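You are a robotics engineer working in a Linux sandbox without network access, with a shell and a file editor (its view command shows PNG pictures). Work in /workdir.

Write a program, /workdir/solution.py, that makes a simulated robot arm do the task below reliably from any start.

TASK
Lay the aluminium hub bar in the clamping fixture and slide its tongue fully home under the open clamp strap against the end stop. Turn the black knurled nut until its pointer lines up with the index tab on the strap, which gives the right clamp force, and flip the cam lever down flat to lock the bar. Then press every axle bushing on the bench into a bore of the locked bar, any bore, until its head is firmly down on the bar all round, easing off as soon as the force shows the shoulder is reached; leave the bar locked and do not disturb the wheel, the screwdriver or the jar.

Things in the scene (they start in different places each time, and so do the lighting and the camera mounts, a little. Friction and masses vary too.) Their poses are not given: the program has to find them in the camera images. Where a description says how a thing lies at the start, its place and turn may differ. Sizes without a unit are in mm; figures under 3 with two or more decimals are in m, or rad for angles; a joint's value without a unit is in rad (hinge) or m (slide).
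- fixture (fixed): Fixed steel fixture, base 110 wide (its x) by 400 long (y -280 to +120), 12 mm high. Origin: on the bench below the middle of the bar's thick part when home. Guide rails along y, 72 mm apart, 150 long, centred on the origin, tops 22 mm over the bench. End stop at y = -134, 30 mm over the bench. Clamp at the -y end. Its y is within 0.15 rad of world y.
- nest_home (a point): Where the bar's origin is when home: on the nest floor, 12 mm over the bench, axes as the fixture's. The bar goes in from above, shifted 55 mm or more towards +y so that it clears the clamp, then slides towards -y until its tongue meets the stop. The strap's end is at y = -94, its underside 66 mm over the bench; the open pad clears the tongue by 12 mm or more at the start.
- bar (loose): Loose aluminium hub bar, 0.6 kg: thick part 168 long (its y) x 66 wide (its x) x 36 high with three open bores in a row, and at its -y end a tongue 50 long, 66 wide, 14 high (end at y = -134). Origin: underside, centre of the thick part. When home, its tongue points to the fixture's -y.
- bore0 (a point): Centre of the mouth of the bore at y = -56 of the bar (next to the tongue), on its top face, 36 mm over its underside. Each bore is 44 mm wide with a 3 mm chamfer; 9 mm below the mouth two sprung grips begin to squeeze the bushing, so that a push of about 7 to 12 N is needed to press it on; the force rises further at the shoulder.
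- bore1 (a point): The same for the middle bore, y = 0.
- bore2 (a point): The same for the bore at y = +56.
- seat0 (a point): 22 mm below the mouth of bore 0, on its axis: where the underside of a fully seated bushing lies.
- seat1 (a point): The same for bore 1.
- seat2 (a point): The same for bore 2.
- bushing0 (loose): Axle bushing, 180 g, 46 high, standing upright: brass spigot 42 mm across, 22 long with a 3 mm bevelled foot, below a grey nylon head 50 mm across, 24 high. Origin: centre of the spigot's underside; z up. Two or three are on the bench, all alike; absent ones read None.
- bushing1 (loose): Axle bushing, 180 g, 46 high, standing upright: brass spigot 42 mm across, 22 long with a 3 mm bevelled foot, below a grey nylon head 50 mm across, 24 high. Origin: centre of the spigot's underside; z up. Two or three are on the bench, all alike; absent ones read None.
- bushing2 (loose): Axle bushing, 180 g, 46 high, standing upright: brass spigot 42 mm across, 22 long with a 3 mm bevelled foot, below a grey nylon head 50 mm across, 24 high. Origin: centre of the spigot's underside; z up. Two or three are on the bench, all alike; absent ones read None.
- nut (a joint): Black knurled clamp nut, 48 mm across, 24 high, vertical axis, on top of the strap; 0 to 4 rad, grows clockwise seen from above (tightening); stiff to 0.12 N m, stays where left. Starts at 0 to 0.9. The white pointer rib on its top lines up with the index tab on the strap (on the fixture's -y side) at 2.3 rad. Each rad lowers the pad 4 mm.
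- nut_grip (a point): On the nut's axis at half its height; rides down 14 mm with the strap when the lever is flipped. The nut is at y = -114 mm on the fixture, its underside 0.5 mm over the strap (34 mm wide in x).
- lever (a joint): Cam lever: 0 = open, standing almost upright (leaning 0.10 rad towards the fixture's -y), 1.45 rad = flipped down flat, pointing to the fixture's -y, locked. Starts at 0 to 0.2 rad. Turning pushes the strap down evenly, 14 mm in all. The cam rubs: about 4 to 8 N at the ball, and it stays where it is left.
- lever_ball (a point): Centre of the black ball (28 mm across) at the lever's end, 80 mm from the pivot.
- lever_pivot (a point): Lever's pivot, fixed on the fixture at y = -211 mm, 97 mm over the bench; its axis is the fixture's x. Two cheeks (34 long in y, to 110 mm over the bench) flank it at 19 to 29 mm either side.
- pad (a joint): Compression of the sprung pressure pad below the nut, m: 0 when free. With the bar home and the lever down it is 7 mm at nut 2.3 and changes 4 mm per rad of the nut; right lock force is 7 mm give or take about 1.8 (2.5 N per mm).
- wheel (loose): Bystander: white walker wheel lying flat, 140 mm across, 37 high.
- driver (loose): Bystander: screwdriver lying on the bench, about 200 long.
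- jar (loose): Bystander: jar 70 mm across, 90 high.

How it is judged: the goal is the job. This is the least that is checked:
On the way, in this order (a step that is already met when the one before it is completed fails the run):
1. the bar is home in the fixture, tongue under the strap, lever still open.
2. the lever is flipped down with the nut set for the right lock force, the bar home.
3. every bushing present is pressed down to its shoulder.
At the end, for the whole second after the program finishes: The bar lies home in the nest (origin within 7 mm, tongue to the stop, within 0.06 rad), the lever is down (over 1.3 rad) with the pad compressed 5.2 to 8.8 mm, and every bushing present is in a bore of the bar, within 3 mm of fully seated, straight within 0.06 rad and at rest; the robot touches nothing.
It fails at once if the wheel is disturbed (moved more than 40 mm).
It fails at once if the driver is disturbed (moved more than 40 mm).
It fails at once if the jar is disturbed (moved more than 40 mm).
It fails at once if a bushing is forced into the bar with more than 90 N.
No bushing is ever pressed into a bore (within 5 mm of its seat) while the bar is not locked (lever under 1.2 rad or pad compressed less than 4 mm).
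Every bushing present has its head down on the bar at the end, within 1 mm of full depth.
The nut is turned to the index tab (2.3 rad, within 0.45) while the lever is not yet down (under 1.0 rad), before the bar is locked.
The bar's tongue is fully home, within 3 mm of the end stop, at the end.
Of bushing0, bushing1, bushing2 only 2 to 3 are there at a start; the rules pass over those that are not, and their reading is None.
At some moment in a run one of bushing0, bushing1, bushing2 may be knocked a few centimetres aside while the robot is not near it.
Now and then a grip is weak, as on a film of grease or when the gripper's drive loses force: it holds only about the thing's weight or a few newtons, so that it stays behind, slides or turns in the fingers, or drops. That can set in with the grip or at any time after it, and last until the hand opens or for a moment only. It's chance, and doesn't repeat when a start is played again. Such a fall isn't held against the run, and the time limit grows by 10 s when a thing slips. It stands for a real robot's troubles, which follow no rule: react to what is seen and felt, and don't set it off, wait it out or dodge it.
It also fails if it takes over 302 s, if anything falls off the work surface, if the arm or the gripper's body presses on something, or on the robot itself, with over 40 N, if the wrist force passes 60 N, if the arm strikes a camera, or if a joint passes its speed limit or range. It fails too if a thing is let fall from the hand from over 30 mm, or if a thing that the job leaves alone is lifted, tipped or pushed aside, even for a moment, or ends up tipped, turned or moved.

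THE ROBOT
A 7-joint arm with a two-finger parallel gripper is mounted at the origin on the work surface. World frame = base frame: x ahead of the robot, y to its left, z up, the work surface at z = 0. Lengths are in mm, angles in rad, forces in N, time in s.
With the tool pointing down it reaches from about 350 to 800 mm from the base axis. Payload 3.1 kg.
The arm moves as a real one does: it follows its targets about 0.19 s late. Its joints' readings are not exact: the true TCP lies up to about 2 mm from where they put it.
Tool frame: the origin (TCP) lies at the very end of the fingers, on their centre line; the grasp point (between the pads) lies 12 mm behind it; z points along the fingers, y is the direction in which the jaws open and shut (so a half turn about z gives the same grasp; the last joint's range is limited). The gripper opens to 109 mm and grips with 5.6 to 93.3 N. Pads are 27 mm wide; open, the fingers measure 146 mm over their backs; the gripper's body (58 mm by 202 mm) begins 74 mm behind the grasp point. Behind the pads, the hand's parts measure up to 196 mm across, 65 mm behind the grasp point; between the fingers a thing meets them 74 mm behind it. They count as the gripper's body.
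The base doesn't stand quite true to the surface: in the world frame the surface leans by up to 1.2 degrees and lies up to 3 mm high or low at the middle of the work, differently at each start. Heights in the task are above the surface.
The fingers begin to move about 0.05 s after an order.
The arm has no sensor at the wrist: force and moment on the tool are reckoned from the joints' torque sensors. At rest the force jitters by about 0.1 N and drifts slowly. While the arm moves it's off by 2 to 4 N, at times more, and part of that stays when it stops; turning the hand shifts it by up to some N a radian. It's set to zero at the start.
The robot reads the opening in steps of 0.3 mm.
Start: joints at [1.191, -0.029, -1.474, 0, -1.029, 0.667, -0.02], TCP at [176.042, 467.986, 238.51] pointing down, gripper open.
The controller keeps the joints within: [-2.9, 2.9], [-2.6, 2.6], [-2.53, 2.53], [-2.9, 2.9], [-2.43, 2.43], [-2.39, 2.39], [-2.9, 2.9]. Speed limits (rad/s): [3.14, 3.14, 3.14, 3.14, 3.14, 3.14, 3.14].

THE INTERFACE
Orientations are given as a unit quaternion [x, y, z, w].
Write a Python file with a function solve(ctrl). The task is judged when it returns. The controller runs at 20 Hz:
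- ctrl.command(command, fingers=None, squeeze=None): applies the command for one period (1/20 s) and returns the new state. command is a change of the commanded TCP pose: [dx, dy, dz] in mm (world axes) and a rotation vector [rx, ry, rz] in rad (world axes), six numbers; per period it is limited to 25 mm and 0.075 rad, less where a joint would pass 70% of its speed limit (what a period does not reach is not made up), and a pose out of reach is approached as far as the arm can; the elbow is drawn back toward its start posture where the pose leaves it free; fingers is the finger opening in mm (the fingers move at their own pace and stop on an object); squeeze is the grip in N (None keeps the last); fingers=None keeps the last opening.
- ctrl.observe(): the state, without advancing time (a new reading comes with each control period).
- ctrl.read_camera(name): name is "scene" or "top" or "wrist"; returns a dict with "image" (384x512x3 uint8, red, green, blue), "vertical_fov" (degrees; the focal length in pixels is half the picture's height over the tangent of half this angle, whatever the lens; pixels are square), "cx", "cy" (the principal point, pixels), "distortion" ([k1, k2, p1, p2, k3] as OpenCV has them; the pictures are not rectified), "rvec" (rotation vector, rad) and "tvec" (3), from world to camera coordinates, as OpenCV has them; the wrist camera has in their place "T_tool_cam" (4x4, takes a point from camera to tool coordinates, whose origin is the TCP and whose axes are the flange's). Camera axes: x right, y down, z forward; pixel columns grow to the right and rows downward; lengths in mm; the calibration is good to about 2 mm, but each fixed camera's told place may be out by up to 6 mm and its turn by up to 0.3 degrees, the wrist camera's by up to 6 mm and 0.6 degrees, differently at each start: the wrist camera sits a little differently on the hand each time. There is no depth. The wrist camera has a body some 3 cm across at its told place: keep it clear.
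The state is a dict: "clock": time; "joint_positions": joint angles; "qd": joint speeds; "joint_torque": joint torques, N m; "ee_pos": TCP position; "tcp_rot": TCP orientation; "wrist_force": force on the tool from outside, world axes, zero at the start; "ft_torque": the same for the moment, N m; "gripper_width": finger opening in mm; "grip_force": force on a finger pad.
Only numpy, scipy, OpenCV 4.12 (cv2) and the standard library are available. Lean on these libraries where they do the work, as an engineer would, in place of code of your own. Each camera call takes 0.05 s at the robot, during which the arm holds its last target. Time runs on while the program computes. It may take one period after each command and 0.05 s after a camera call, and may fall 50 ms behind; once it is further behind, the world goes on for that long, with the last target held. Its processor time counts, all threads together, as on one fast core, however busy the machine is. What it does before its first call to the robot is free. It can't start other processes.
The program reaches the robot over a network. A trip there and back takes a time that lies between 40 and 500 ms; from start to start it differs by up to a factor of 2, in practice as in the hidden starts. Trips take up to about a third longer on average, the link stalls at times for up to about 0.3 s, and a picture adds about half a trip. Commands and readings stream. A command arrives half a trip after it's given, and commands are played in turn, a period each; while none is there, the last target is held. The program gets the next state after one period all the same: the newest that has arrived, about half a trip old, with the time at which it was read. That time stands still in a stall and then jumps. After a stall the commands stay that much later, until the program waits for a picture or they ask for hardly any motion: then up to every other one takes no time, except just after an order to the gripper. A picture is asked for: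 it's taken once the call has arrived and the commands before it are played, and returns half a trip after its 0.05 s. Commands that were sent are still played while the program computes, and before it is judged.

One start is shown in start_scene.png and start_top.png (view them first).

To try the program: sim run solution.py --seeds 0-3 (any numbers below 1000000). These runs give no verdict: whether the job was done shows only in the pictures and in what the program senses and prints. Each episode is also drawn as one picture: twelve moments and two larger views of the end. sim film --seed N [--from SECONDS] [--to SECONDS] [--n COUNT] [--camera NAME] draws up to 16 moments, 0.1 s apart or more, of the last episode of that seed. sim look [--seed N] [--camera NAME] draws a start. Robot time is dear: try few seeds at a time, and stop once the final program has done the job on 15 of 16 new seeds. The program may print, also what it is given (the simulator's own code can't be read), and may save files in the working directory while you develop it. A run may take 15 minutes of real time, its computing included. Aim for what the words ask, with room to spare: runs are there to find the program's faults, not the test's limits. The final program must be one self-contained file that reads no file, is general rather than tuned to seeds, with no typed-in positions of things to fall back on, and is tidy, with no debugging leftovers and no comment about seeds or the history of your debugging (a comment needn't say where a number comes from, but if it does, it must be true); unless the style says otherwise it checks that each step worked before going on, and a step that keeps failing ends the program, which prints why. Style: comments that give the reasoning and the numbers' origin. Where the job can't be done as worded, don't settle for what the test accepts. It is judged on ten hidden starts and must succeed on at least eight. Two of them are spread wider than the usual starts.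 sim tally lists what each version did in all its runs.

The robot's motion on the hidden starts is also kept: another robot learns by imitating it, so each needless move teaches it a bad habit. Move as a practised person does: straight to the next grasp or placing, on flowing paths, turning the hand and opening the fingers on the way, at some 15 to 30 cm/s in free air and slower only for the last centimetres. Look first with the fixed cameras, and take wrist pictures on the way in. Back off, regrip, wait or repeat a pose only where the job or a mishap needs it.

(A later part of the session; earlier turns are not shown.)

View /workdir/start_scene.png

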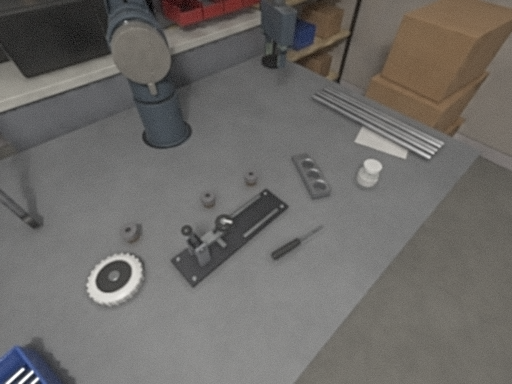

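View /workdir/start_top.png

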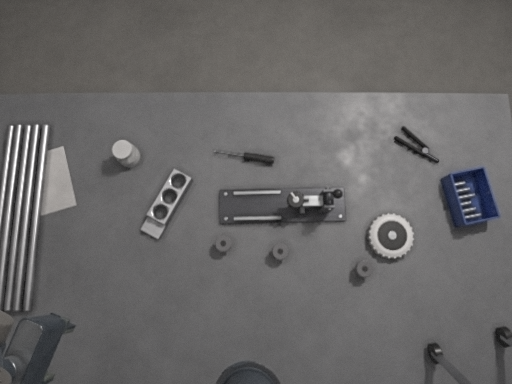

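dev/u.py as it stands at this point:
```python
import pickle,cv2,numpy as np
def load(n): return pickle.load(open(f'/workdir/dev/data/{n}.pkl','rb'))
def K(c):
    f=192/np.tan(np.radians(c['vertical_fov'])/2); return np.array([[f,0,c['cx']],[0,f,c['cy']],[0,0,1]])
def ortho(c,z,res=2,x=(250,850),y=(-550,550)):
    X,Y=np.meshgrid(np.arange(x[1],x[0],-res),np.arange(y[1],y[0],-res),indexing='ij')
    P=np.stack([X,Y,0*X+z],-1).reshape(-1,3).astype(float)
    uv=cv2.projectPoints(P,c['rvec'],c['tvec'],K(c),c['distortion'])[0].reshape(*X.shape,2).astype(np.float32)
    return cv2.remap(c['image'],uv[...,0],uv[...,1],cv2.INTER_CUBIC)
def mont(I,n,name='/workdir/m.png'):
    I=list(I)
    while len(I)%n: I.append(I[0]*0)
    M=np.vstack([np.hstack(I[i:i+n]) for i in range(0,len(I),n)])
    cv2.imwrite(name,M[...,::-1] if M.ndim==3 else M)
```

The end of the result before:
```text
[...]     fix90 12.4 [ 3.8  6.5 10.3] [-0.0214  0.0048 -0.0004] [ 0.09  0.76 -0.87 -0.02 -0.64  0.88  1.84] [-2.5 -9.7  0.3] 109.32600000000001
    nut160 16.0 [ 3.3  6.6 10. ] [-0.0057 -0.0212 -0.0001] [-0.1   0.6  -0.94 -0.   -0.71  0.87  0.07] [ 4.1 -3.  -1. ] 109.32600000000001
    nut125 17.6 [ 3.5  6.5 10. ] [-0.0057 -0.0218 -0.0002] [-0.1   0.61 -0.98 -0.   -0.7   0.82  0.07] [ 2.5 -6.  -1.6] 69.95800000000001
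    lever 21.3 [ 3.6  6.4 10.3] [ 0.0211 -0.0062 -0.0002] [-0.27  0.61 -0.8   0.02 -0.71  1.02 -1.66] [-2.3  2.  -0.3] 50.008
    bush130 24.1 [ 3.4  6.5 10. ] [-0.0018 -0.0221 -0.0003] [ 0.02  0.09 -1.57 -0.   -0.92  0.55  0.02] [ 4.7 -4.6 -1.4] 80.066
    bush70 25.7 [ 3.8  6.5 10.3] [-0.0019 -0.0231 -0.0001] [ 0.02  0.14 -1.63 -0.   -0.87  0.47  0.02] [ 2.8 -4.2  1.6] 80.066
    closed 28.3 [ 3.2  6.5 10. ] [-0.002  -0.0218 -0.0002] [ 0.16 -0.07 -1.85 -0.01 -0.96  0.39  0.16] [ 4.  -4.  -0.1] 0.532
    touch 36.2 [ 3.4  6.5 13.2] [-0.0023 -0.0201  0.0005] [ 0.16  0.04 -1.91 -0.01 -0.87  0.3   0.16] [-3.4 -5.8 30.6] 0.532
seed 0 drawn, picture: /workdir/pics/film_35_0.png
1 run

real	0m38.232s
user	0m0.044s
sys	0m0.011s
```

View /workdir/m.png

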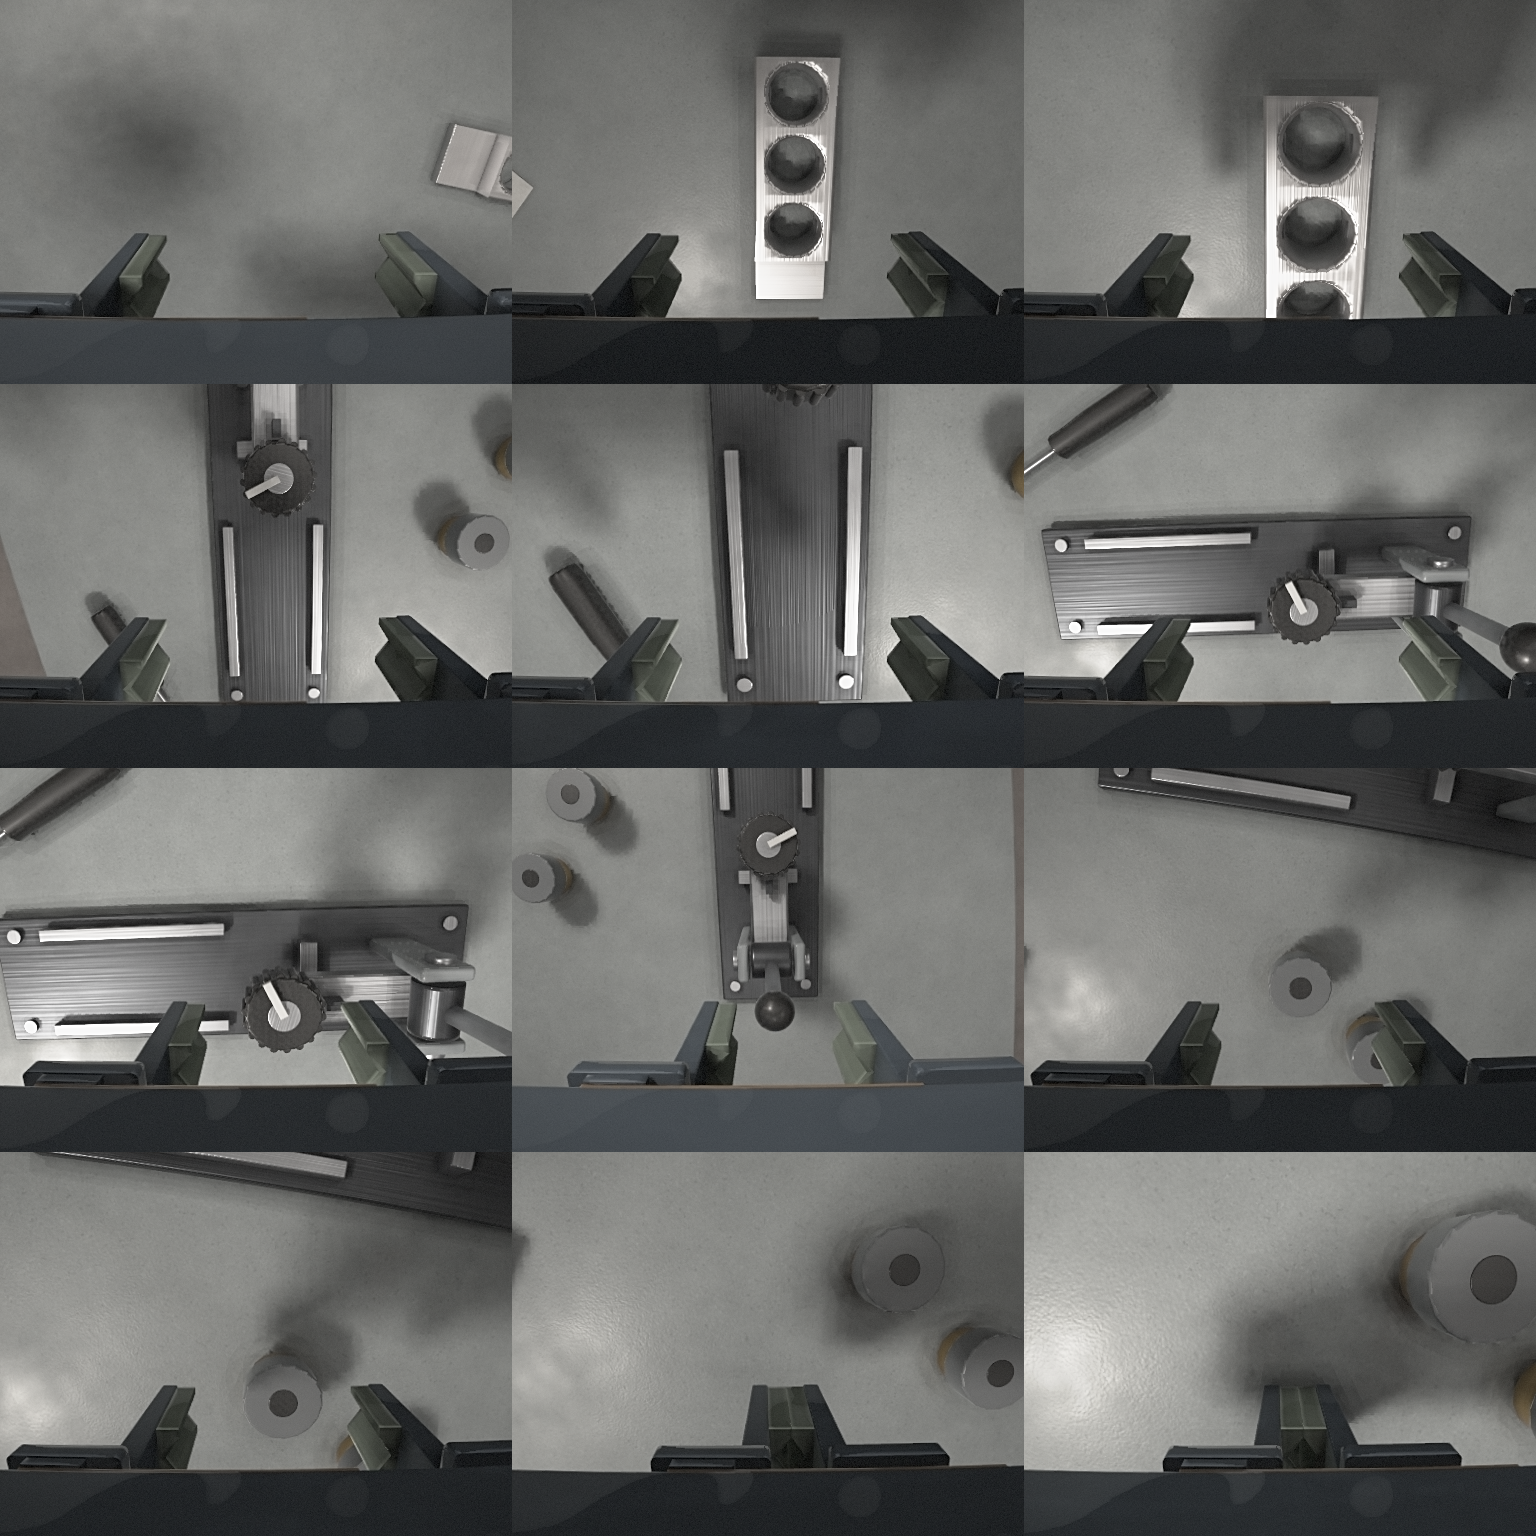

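```bash
cd /workdir/dev; cat >> u.py <<'E'
def plot(rows,name='/workdir/m.png',W=1700,H=230):
    out=[]
    for title,t,Y in rows:
        Y=np.array(Y,float).reshape(len(t),-1); t=np.array(t); im=np.full((H,W,3),255,np.uint8); lo,hi=np.nanmin(Y),np.nanmax(Y)+1e-9
        X=60+(t-t[0])/(t[-1]-t[0])*(W-70)
        for g in np.linspace(lo,hi,5):
            y=int(H-20-(g-lo)/(hi-lo)*(H-35));cv2.line(im,(60,y),(W,y),(225,)*3);cv2.putText(im,'%.3g'%g,(0,y),0,.45,(0,0,0))
        st=max(1,int((t[-1]-t[0])/25))
        for g in np.arange(np.ceil(t[0]),t[-1],st):
            x=int(60+(g-t[0])/(t[-1]-t[0])*(W-70));cv2.line(im,(x,0),(x,H),(225,)*3);cv2.putText(im,'%d'%g,(x,H-3),0,.4,(0,0,0))
        for k in range(Y.shape[1]):
            cv2.polylines(im,[np.c_[X,H-20-(Y[:,k]-lo)/(hi-lo)*(H-35)].astype(np.int32)],False,[(0,0,220),(0,150,0),(220,0,0),(0,0,0),(200,0,200),(0,150,200),(150,150,0)][k],1,cv2.LINE_AA)
        cv2.putText(im,title,(70,14),0,.5,(0,0,0));out.append(im)
    cv2.imwrite(name,np.vstack(out))
E
cat > a.py <<'E'
from u import *
np.set_printoptions(suppress=True,precision=2,linewidth=200)
log,shots,top=load('tour')
t=np.array([s['clock'] for p,q,s in log]);c=np.array([p for p,q,s in log])+[3.27,6.36,9.83]
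G=lambda k:np.array([s[k] for p,q,s in log])
p=G('ee_pos');F=G('wrist_force')
plot([('pos',t,p),('err',t,p-c),('F',t,F),('M',t,G('ft_torque')),('w',t,G('gripper_width')),('gf',t,G('grip_force'))])
for i in list(range(10,34))+list(range(len(t)-50,len(t)-10)): print(i,'%.3f'%t[i],c[i],p[i],F[i])
E
python3 a.py
```

View /workdir/m.png

View /workdir/pics/film_35_0.png

```text
10 1.233 [175.95 467.79 238.3 ] [172.68 461.47 228.52] [ 0.65 -0.2  -1.18]
11 1.283 [175.95 467.79 238.3 ] [172.67 461.48 228.51] [ 0.66 -0.2  -0.76]
12 1.350 [175.95 467.79 238.3 ] [172.67 461.44 228.47] [ 0.45 -0.42 -0.61]
13 1.383 [175.95 467.79 238.3 ] [172.69 461.44 228.48] [ 0.37 -0.12 -0.82]
14 1.783 [176.45 467.61 238.16] [172.68 461.44 228.48] [ 0.69  0.33 -1.11]
15 1.842 [177.91 467.08 237.75] [172.68 461.46 228.49] [ 0.89  0.27 -1.05]
16 1.883 [180.29 466.22 237.1 ] [172.69 461.46 228.5 ] [ 1.1   0.28 -1.02]
17 1.950 [183.54 465.04 236.2 ] [172.69 461.46 228.5 ] [ 1.27  0.47 -1.04]
18 1.992 [187.6  463.56 235.08] [172.68 461.46 228.48] [ 1.21  0.55 -1.11]
19 2.017 [192.43 461.81 233.75] [172.69 461.45 228.5 ] [ 1.04  0.56 -1.1 ]
20 2.092 [197.98 459.79 232.22] [172.74 461.49 228.65] [-0.43  0.54 -2.37]
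21 2.125 [204.19 457.54 230.5 ] [173.25 461.59 229.09] [-1.71  0.36 -3.35]
22 2.167 [211.03 455.05 228.61] [174.51 461.93 230.19] [-1.1   0.18 -2.07]
23 2.233 [218.43 452.36 226.57] [177.45 463.42 232.42] [-3.05  0.54 -1.3 ]
24 2.292 [226.35 449.49 224.38] [181.06 463.85 233.62] [-2.66  1.05 -0.64]
25 2.333 [234.74 446.44 222.07] [184.17 463.35 233.79] [-1.91  0.57 -1.8 ]
26 2.383 [243.56 443.24 219.63] [188.53 462.39 233.63] [-2.44  1.42 -1.17]
27 2.408 [252.74 439.9  217.1 ] [191.01 461.86 233.44] [-2.32  0.49 -0.72]
28 2.492 [262.25 436.45 214.47] [200.14 459.1  232.1 ] [-1.77 -0.2  -1.5 ]
29 2.517 [272.03 432.9  211.77] [203.18 458.05 231.46] [-1.29  0.64  0.38]
30 2.567 [282.03 429.27 209.01] [209.75 455.74 229.78] [-0.39  0.77  0.14]
31 2.642 [292.21 425.57 206.2 ] [220.59 451.74 226.69] [-0.18  0.44  0.34]
32 2.650 [302.51 421.83 203.36] [221.85 451.27 226.33] [-1.36  0.21 -1.19]
33 2.700 [312.88 418.06 200.5 ] [229.83 448.38 224.08] [-0.64  0.26 -1.4 ]
599 34.392 [453.27  78.86   4.83] [453.37  79.02   7.92] [ 4.45 -4.5   0.46]
600 34.392 [453.27  78.86   4.58] [453.37  79.02   7.92] [ 4.45 -4.5   0.46]
601 34.558 [453.27  78.86   4.33] [453.38  79.02   7.08] [ 3.37 -4.15  2.01]
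602 34.608 [453.27  78.86   4.08] [453.36  79.01   6.83] [ 3.77 -3.79  1.61]
603 34.650 [453.27  78.86   3.83] [453.38  79.02   6.63] [ 3.98 -3.54  2.32]
604 34.700 [453.27  78.86   3.58] [453.39  79.04   6.38] [ 3.31 -3.21  2.56]
605 34.758 [453.27  78.86   3.33] [453.39  79.02   6.1 ] [ 3.75 -3.88  1.95]
606 34.783 [453.27  78.86   3.08] [453.38  79.02   5.96] [ 3.98 -4.11  1.87]
607 34.858 [453.27  78.86   2.83] [453.37  79.01   5.57] [ 3.81 -4.27  1.44]
608 34.908 [453.27  78.86   2.58] [453.37  79.02   5.33] [ 3.86 -4.3   1.27]
609 34.958 [453.27  78.86   2.33] [453.38  79.04   5.08] [ 4.24 -3.86  0.5 ]
610 35.000 [453.27  78.86   2.08] [453.38  79.02   4.88] [ 3.95 -3.36  0.45]
611 35.050 [453.27  78.86   1.83] [453.38  79.02   4.69] [ 3.56 -3.59  3.89]
612 35.100 [453.27  78.86   1.58] [453.38  79.03   4.67] [ 3.4  -3.59  4.44]
613 35.158 [453.27  78.86   1.33] [453.38  79.02   4.64] [ 2.54 -3.72  6.34]
614 35.208 [453.27  78.86   1.08] [453.38  79.03   4.61] [ 1.54 -3.73  8.86]
615 35.250 [453.27  78.86   1.08] [453.39  79.02   4.6 ] [ 1.1  -4.06 11.27]
616 35.300 [453.27  78.86   1.08] [453.38  79.02   4.57] [ 0.45 -4.24 13.25]
617 35.342 [453.27  78.86   1.08] [453.41  79.04   4.57] [ 0.22 -4.41 15.52]
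618 35.392 [453.27  78.86   1.08] [453.38  79.03   4.54] [-0.1 -4.7 17.3]
619 35.417 [453.27  78.86   1.08] [453.4   79.04   4.54] [-0.54 -4.95 18.31]
620 35.467 [453.27  78.86   1.08] [453.4   79.04   4.53] [-1.09 -5.1  20.6 ]
621 35.533 [453.27  78.86   1.08] [453.42  79.04   4.52] [-1.67 -5.47 23.35]
622 35.583 [453.27  78.86   1.08] [453.42  79.03   4.5 ] [-2.17 -5.6  25.68]
623 35.650 [453.27  78.86   1.08] [453.41  79.03   4.48] [-2.58 -5.59 27.77]
624 35.675 [453.27  78.86   1.08] [453.42  79.04   4.49] [-2.62 -5.67 28.37]
625 35.725 [453.27  78.86   1.08] [453.4   79.04   4.47] [-2.77 -5.5  29.38]
626 35.808 [453.27  78.86   1.08] [453.41  79.04   4.47] [-3.22 -5.58 30.01]
627 35.858 [453.27  78.86   1.08] [453.41  79.03   4.47] [-3.45 -5.75 30.1 ]
628 35.883 [453.27  78.86   1.08] [453.43  79.03   4.47] [-3.53 -5.81 30.18]
629 36.292 [453.27  78.86   1.92] [453.42  79.03   4.47] [-3.37 -5.71 30.45]
630 36.325 [453.27  78.86   4.2 ] [453.44  79.04   4.48] [-3.43 -5.69 30.49]
631 36.383 [453.27  78.86   7.56] [453.41  79.04   4.47] [-3.43 -5.73 30.41]
632 36.433 [453.27  78.86  11.64] [453.42  79.03   4.46] [-3.39 -5.7  30.48]
633 36.483 [453.27  78.86  16.08] [453.41  79.03   4.46] [-3.44 -5.74 30.45]
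634 36.542 [453.27  78.86  20.52] [453.41  79.04   4.47] [-3.59 -5.59 30.38]
635 36.583 [453.27  78.86  24.6 ] [453.42  79.04   4.48] [-3.24 -5.55 29.04]
636 36.633 [453.27  78.86  27.96] [453.4   79.03   4.55] [-1.37 -4.59 16.83]
637 36.692 [453.27  78.86  30.24] [453.27  79.02   4.92] [ 3.95 -3.48 -0.85]
638 36.700 [453.27  78.86  31.08] [453.11  79.01   5.07] [ 3.93 -3.57 -0.34]
```

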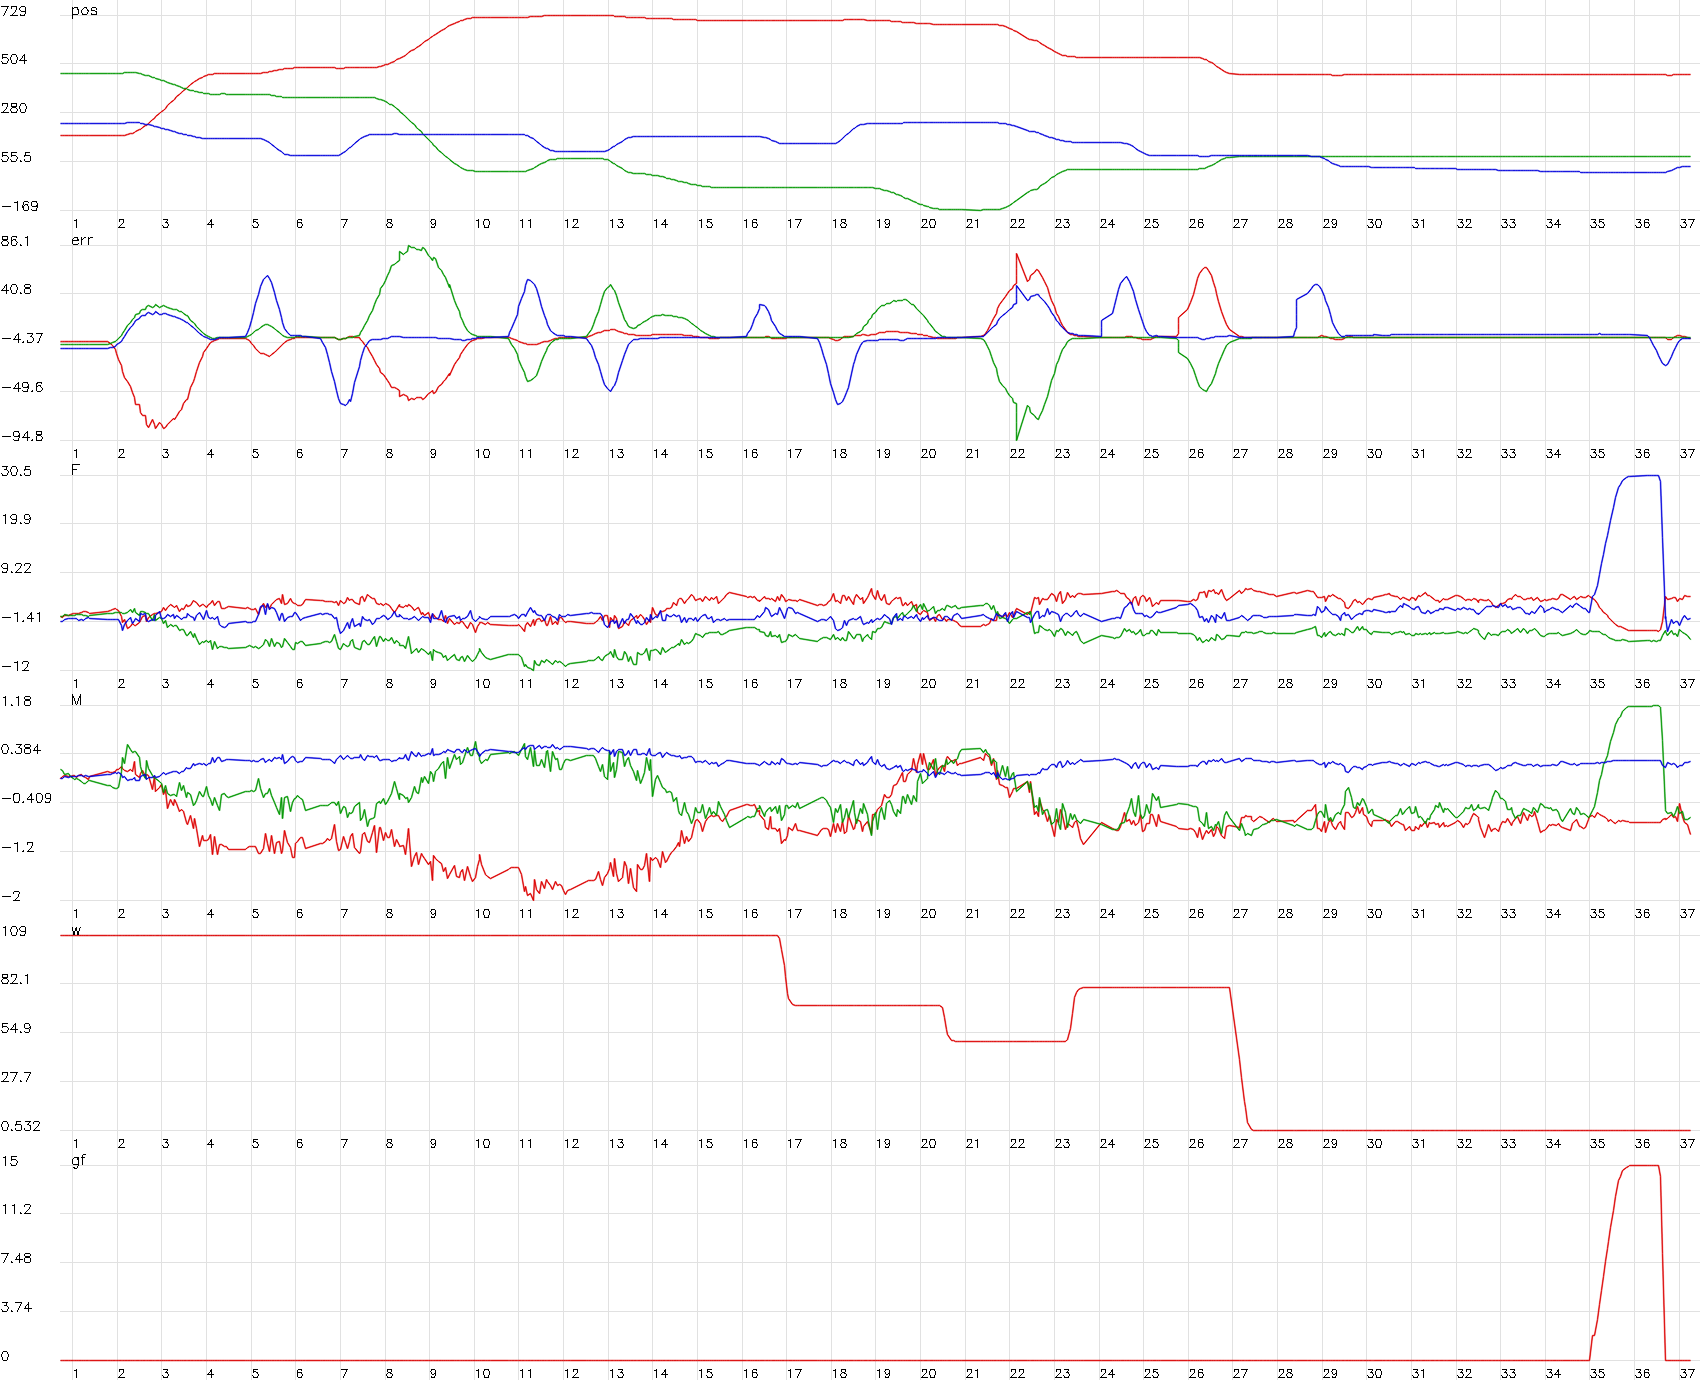

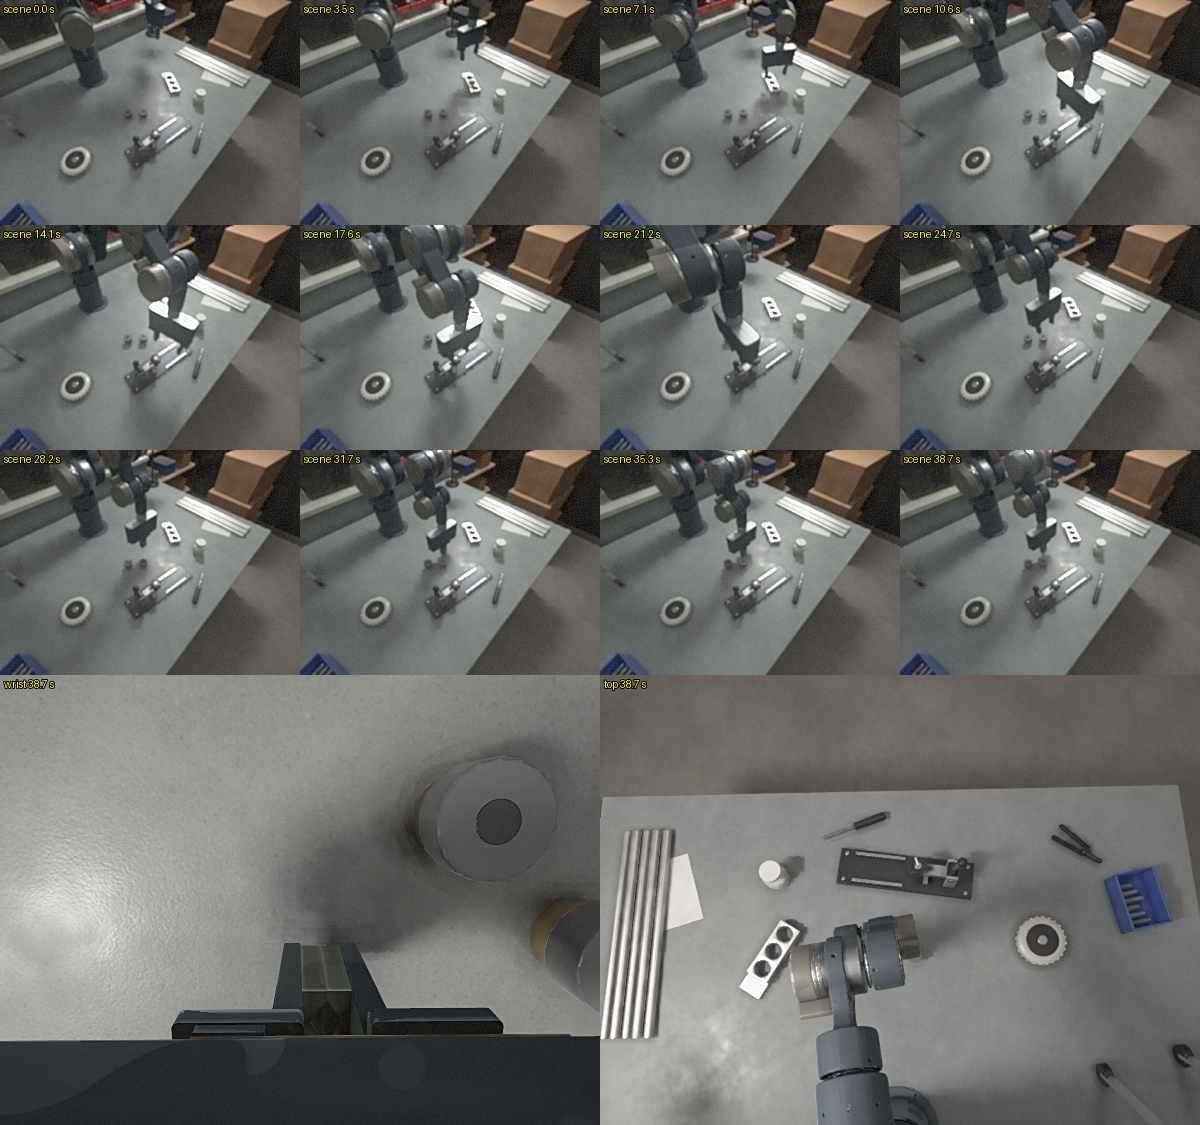

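```bash
cd /workdir/dev; cat > a.py <<'E'
from u import *
log,shots,top=load('tour');S={n:c['image'] for n,c,s in shots}
def z(im,x,y,w=150,h=120,k=4): return cv2.resize((255*(im[y:y+h,x:x+w]/255)**.8).astype(np.uint8),None,fx=k,fy=k,interpolation=cv2.INTER_CUBIC)
mont([z(S['start'],70,210),z(S['start'],360,210),z(S['closed'],200,210),z(S['bar70'],220,85),z(S['bar150'],210,190),z(S['fix170'],200,25),z(S['nut125'],215,170),z(S['lever'],190,150),z(S['bush70'],210,180),z(S['nut160'],362,180),z(S['fix90'],210,200),z(S['touch'],362,60)],3)
mont([np.hstack([z(load(f'start{s}')['wrist']['image'],x,205,130,130,2) for x in (60,340)]) for s in range(15)],3,'/workdir/m2.png')
E
python3 a.py
```

View /workdir/m.png

View /workdir/m2.png

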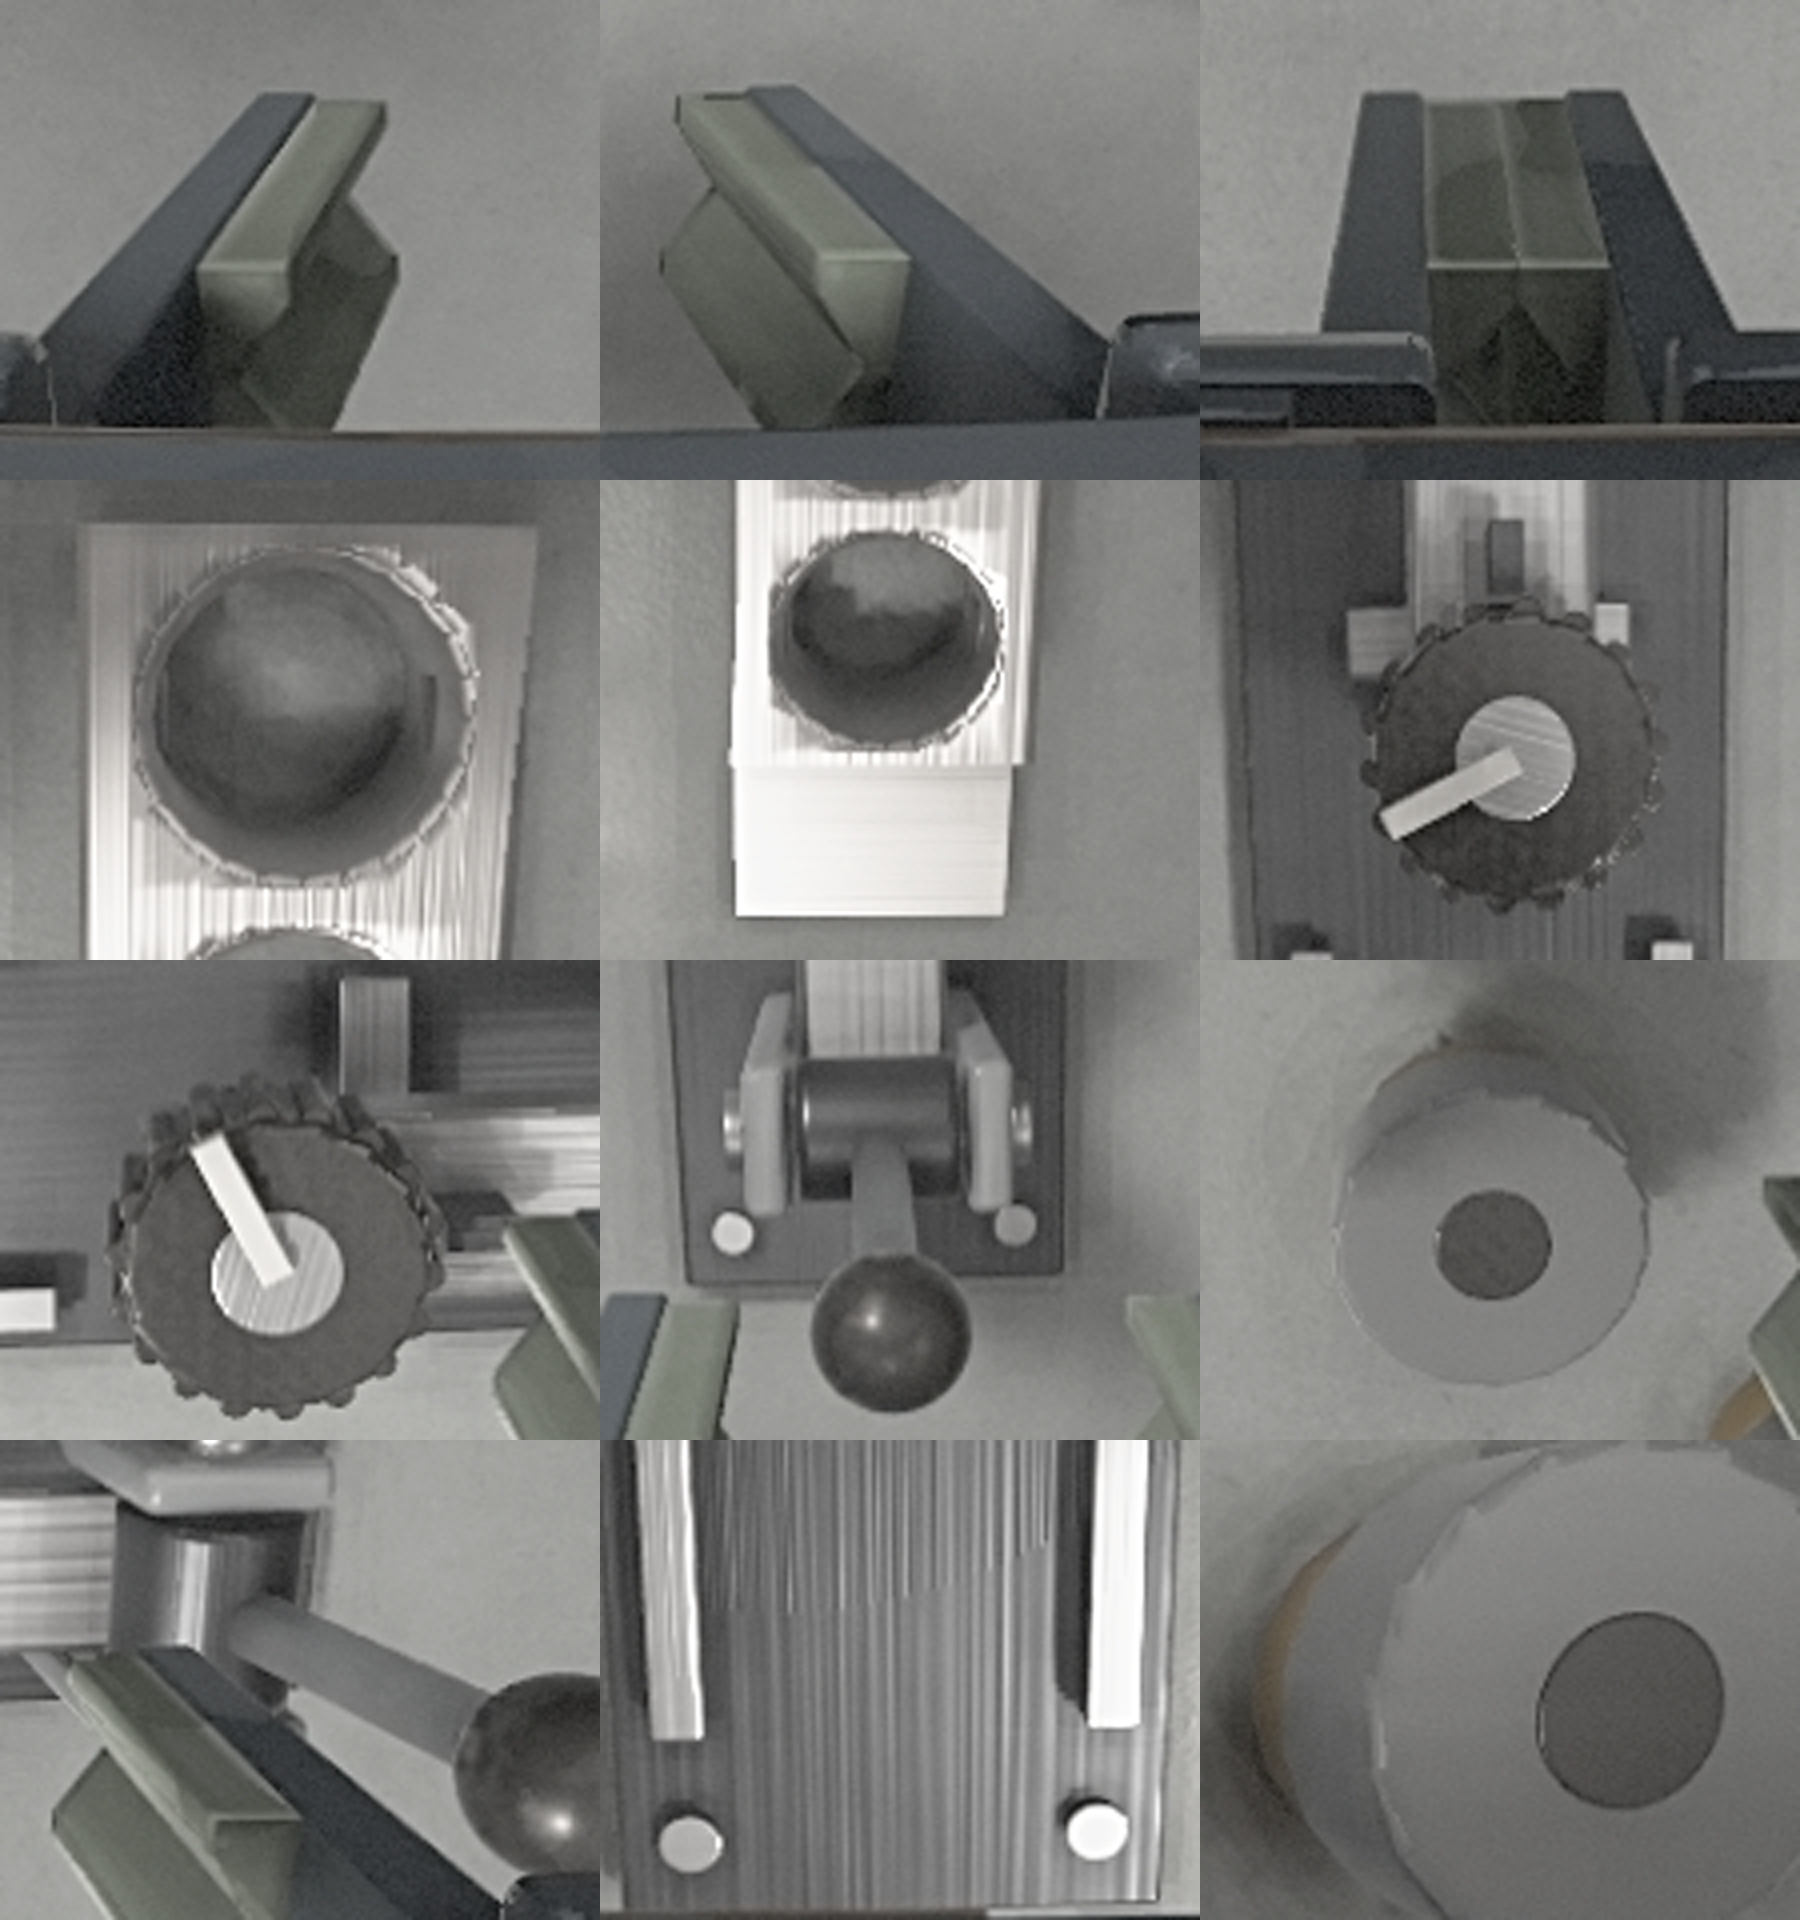

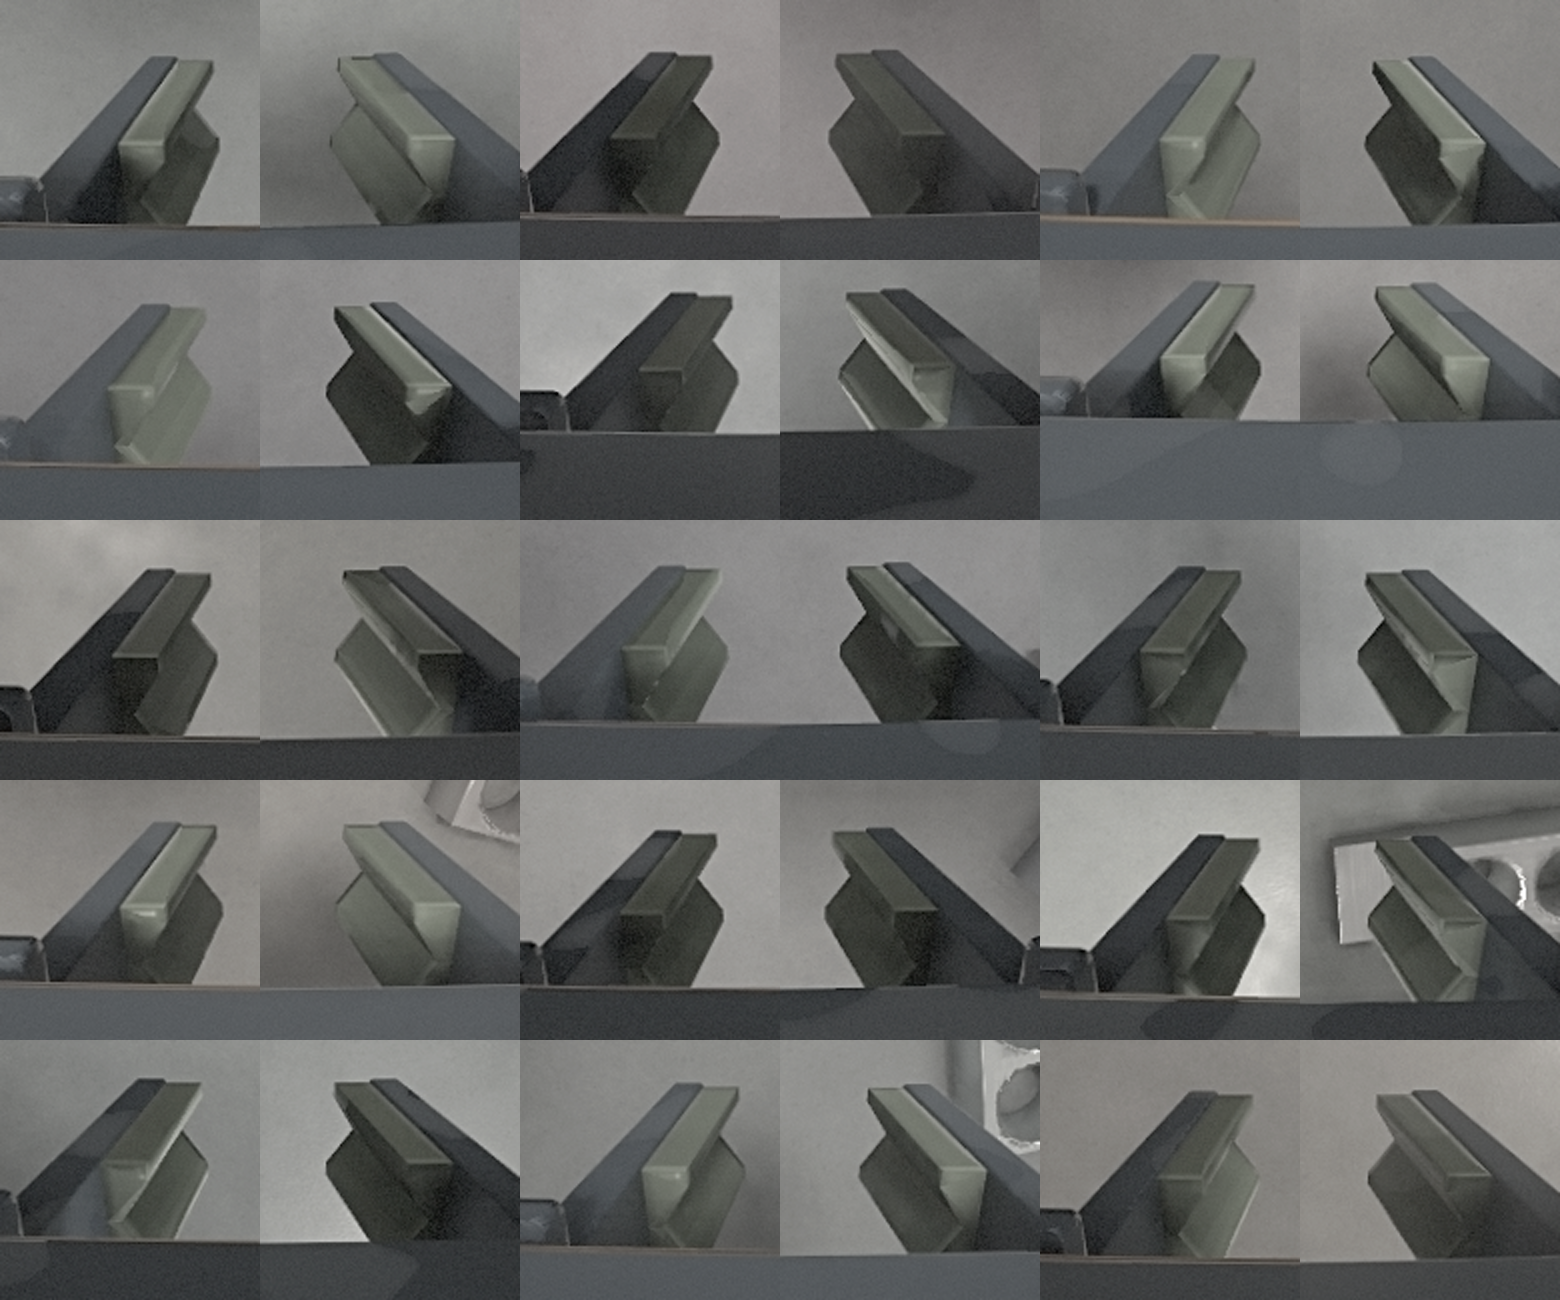

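```bash
cd /workdir/dev; cat > a.py <<'E'
# hand-picked points: first rough bundle
from u import *
from scipy.spatial.transform import Rotation as Rot
from scipy.optimize import least_squares
np.set_printoptions(suppress=True,precision=3,linewidth=200)
log,shots,top=load('tour');S={n:(c,s) for n,c,s in shots}
def T(v):
    M=np.eye(4);M[:3,:3]=Rot.from_rotvec(v[3:]).as_matrix();M[:3,3]=v[:3];return M
def tool(s): return T(np.r_[s['ee_pos'],Rot.from_quat(s['tcp_rot']).as_rotvec()])
def pr(c,M,P):
    Q=M[:3,:3]@P+M[:3,3];x=Q[:2]/Q[2];return K(c)[0,0]*x*(1+c['distortion'][0]*x@x)+[c['cx'],c['cy']]
org={'startL':('start',70,210,0,0),'startR':('start',360,210,1,0),'closed':('closed',200,210,2,0),'fix170':('fix170',200,25,2,1),'nut125':('nut125',215,170,0,2),'lever':('lever',190,150,1,2),'fix90':('fix90',210,200,1,3),'nut160':('nut160',362,180,0,3)}
def Z(k,x,y):
    n,x0,y0,i,j=org[k];return n,np.array([x0+(x-600*i+.5)/4-.5,y0+(y-480*j+.5)/4-.5])
def A(n,x,y): return n,np.array([x%512,y%384.])
obs={'hub':[Z('fix170',1515,758),Z('nut125',277,1272),A('lever',768,845),A('nut160',1304,612)],
's++':[Z('fix90',690,1844),A('fix170',236.5,694.5),A('nut160',1061,545),A('nut125',13.5,936.5)],
's-+':[Z('fix90',1097,1831),A('fix170',314,693),A('nut160',1075,627),A('nut125',31,1026)],
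's+-':[Z('lever',1016,1226),A('nut160',1454,532),A('nut125',450,922.5)],
'tab':[Z('fix170',1506,521),A('nut160',1356,603),A('lever',772,893)],
'ball':[Z('lever',891,1334),Z('nut160',545,1770)],
'tip':[Z('fix170',1388,828),Z('nut125',207,1140),A('lever',795,831)]}
known={'s++':0}
fin=[(Z('startL',385,102),1),(Z('startR',678,96),-1),(Z('closed',1502,100),0)]
names=list(obs)
def res(x):
    r=[]
    for i,k in enumerate(names):
        for n,uv in obs[k]:
            c,s=S[n];r+=list(pr(c,np.linalg.inv(tool(s)@c['T_tool_cam']@T(x[:6])),x[7+3*i:10+3*i])-uv)
    for (n,uv),sg in fin:
        c,s=S[n];r+=list(pr(c,np.linalg.inv(c['T_tool_cam']@T(x[:6])),np.array([x[6],sg*s['gripper_width']/2,0]))-uv)
    return np.r_[r,x[:3]/6,x[3:6]/.01]
o=least_squares(res,np.r_[np.zeros(6),-13.5,np.tile([700,0,50],len(names))]);x=o.x;print(x[:7],o.fun.round(1))
P=dict(zip(names,x[7:].reshape(-1,3)))
ey=P['s++']-P['s+-'];print(np.linalg.norm(ey),np.linalg.norm(P['s++']-P['s-+']));ey/=np.linalg.norm(ey);ex=P['s++']-P['s-+'];ex-=ey*(ex@ey);ex/=np.linalg.norm(ex);R=np.c_[ex,ey,np.cross(ex,ey)];print(R)
for k in P: print(k,P[k],(P[k]-(P['s++']+P['s-+'])/2)@R)
E
python3 a.py
```

```text
[-0.12  42.904  5.439  0.151 -0.006  0.023  4.596] [ 4.5 -7.  -1.8 -7.3 -5.6 -3.6 -2.  -0.5 -5.3 -3.9 -1.1 15.   5.1  6.4  3.5  0.7 -2.9 -4.8 -0.1 11.7  3.2  4.2  1.7 -0.6  5.5  2.2 -2.   5.5  0.2 -1.  -1.2 -0.4  0.9 -2.1 -4.  -1.5  6.9  2.9 -3.8
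 11.6  5.7 -8.1 -4.  -9.9 -7.5 -4.   0.5  1.6  0.8 -1.6 -1.9 -0.  -0.   7.2  0.9 15.1 -0.6  2.3]
328.745658103472 79.7053136379744
[[ 0.954  0.161 -0.254]
 [-0.143  0.986  0.088]
 [ 0.264 -0.047  0.963]]
hub [693.921 -67.817 122.931] [  17.157 -207.68    82.39 ]
s++ [768.872 122.039  39.901] [39.593 -4.541 -0.   ]
s-+ [694.803 142.301  18.545] [-39.593   4.541  -0.   ]
s+- [ 716.049 -202.064   55.427] [  39.593 -333.287   -0.   ]
tab [ 690.83  -105.978  108.725] [  15.904 -245.127   66.151]
ball [ 683.629 -156.214  325.388] [  73.468 -306.044  272.292]
tip [715.381 -61.11  124.944] [  37.2   -197.715   79.47 ]
```

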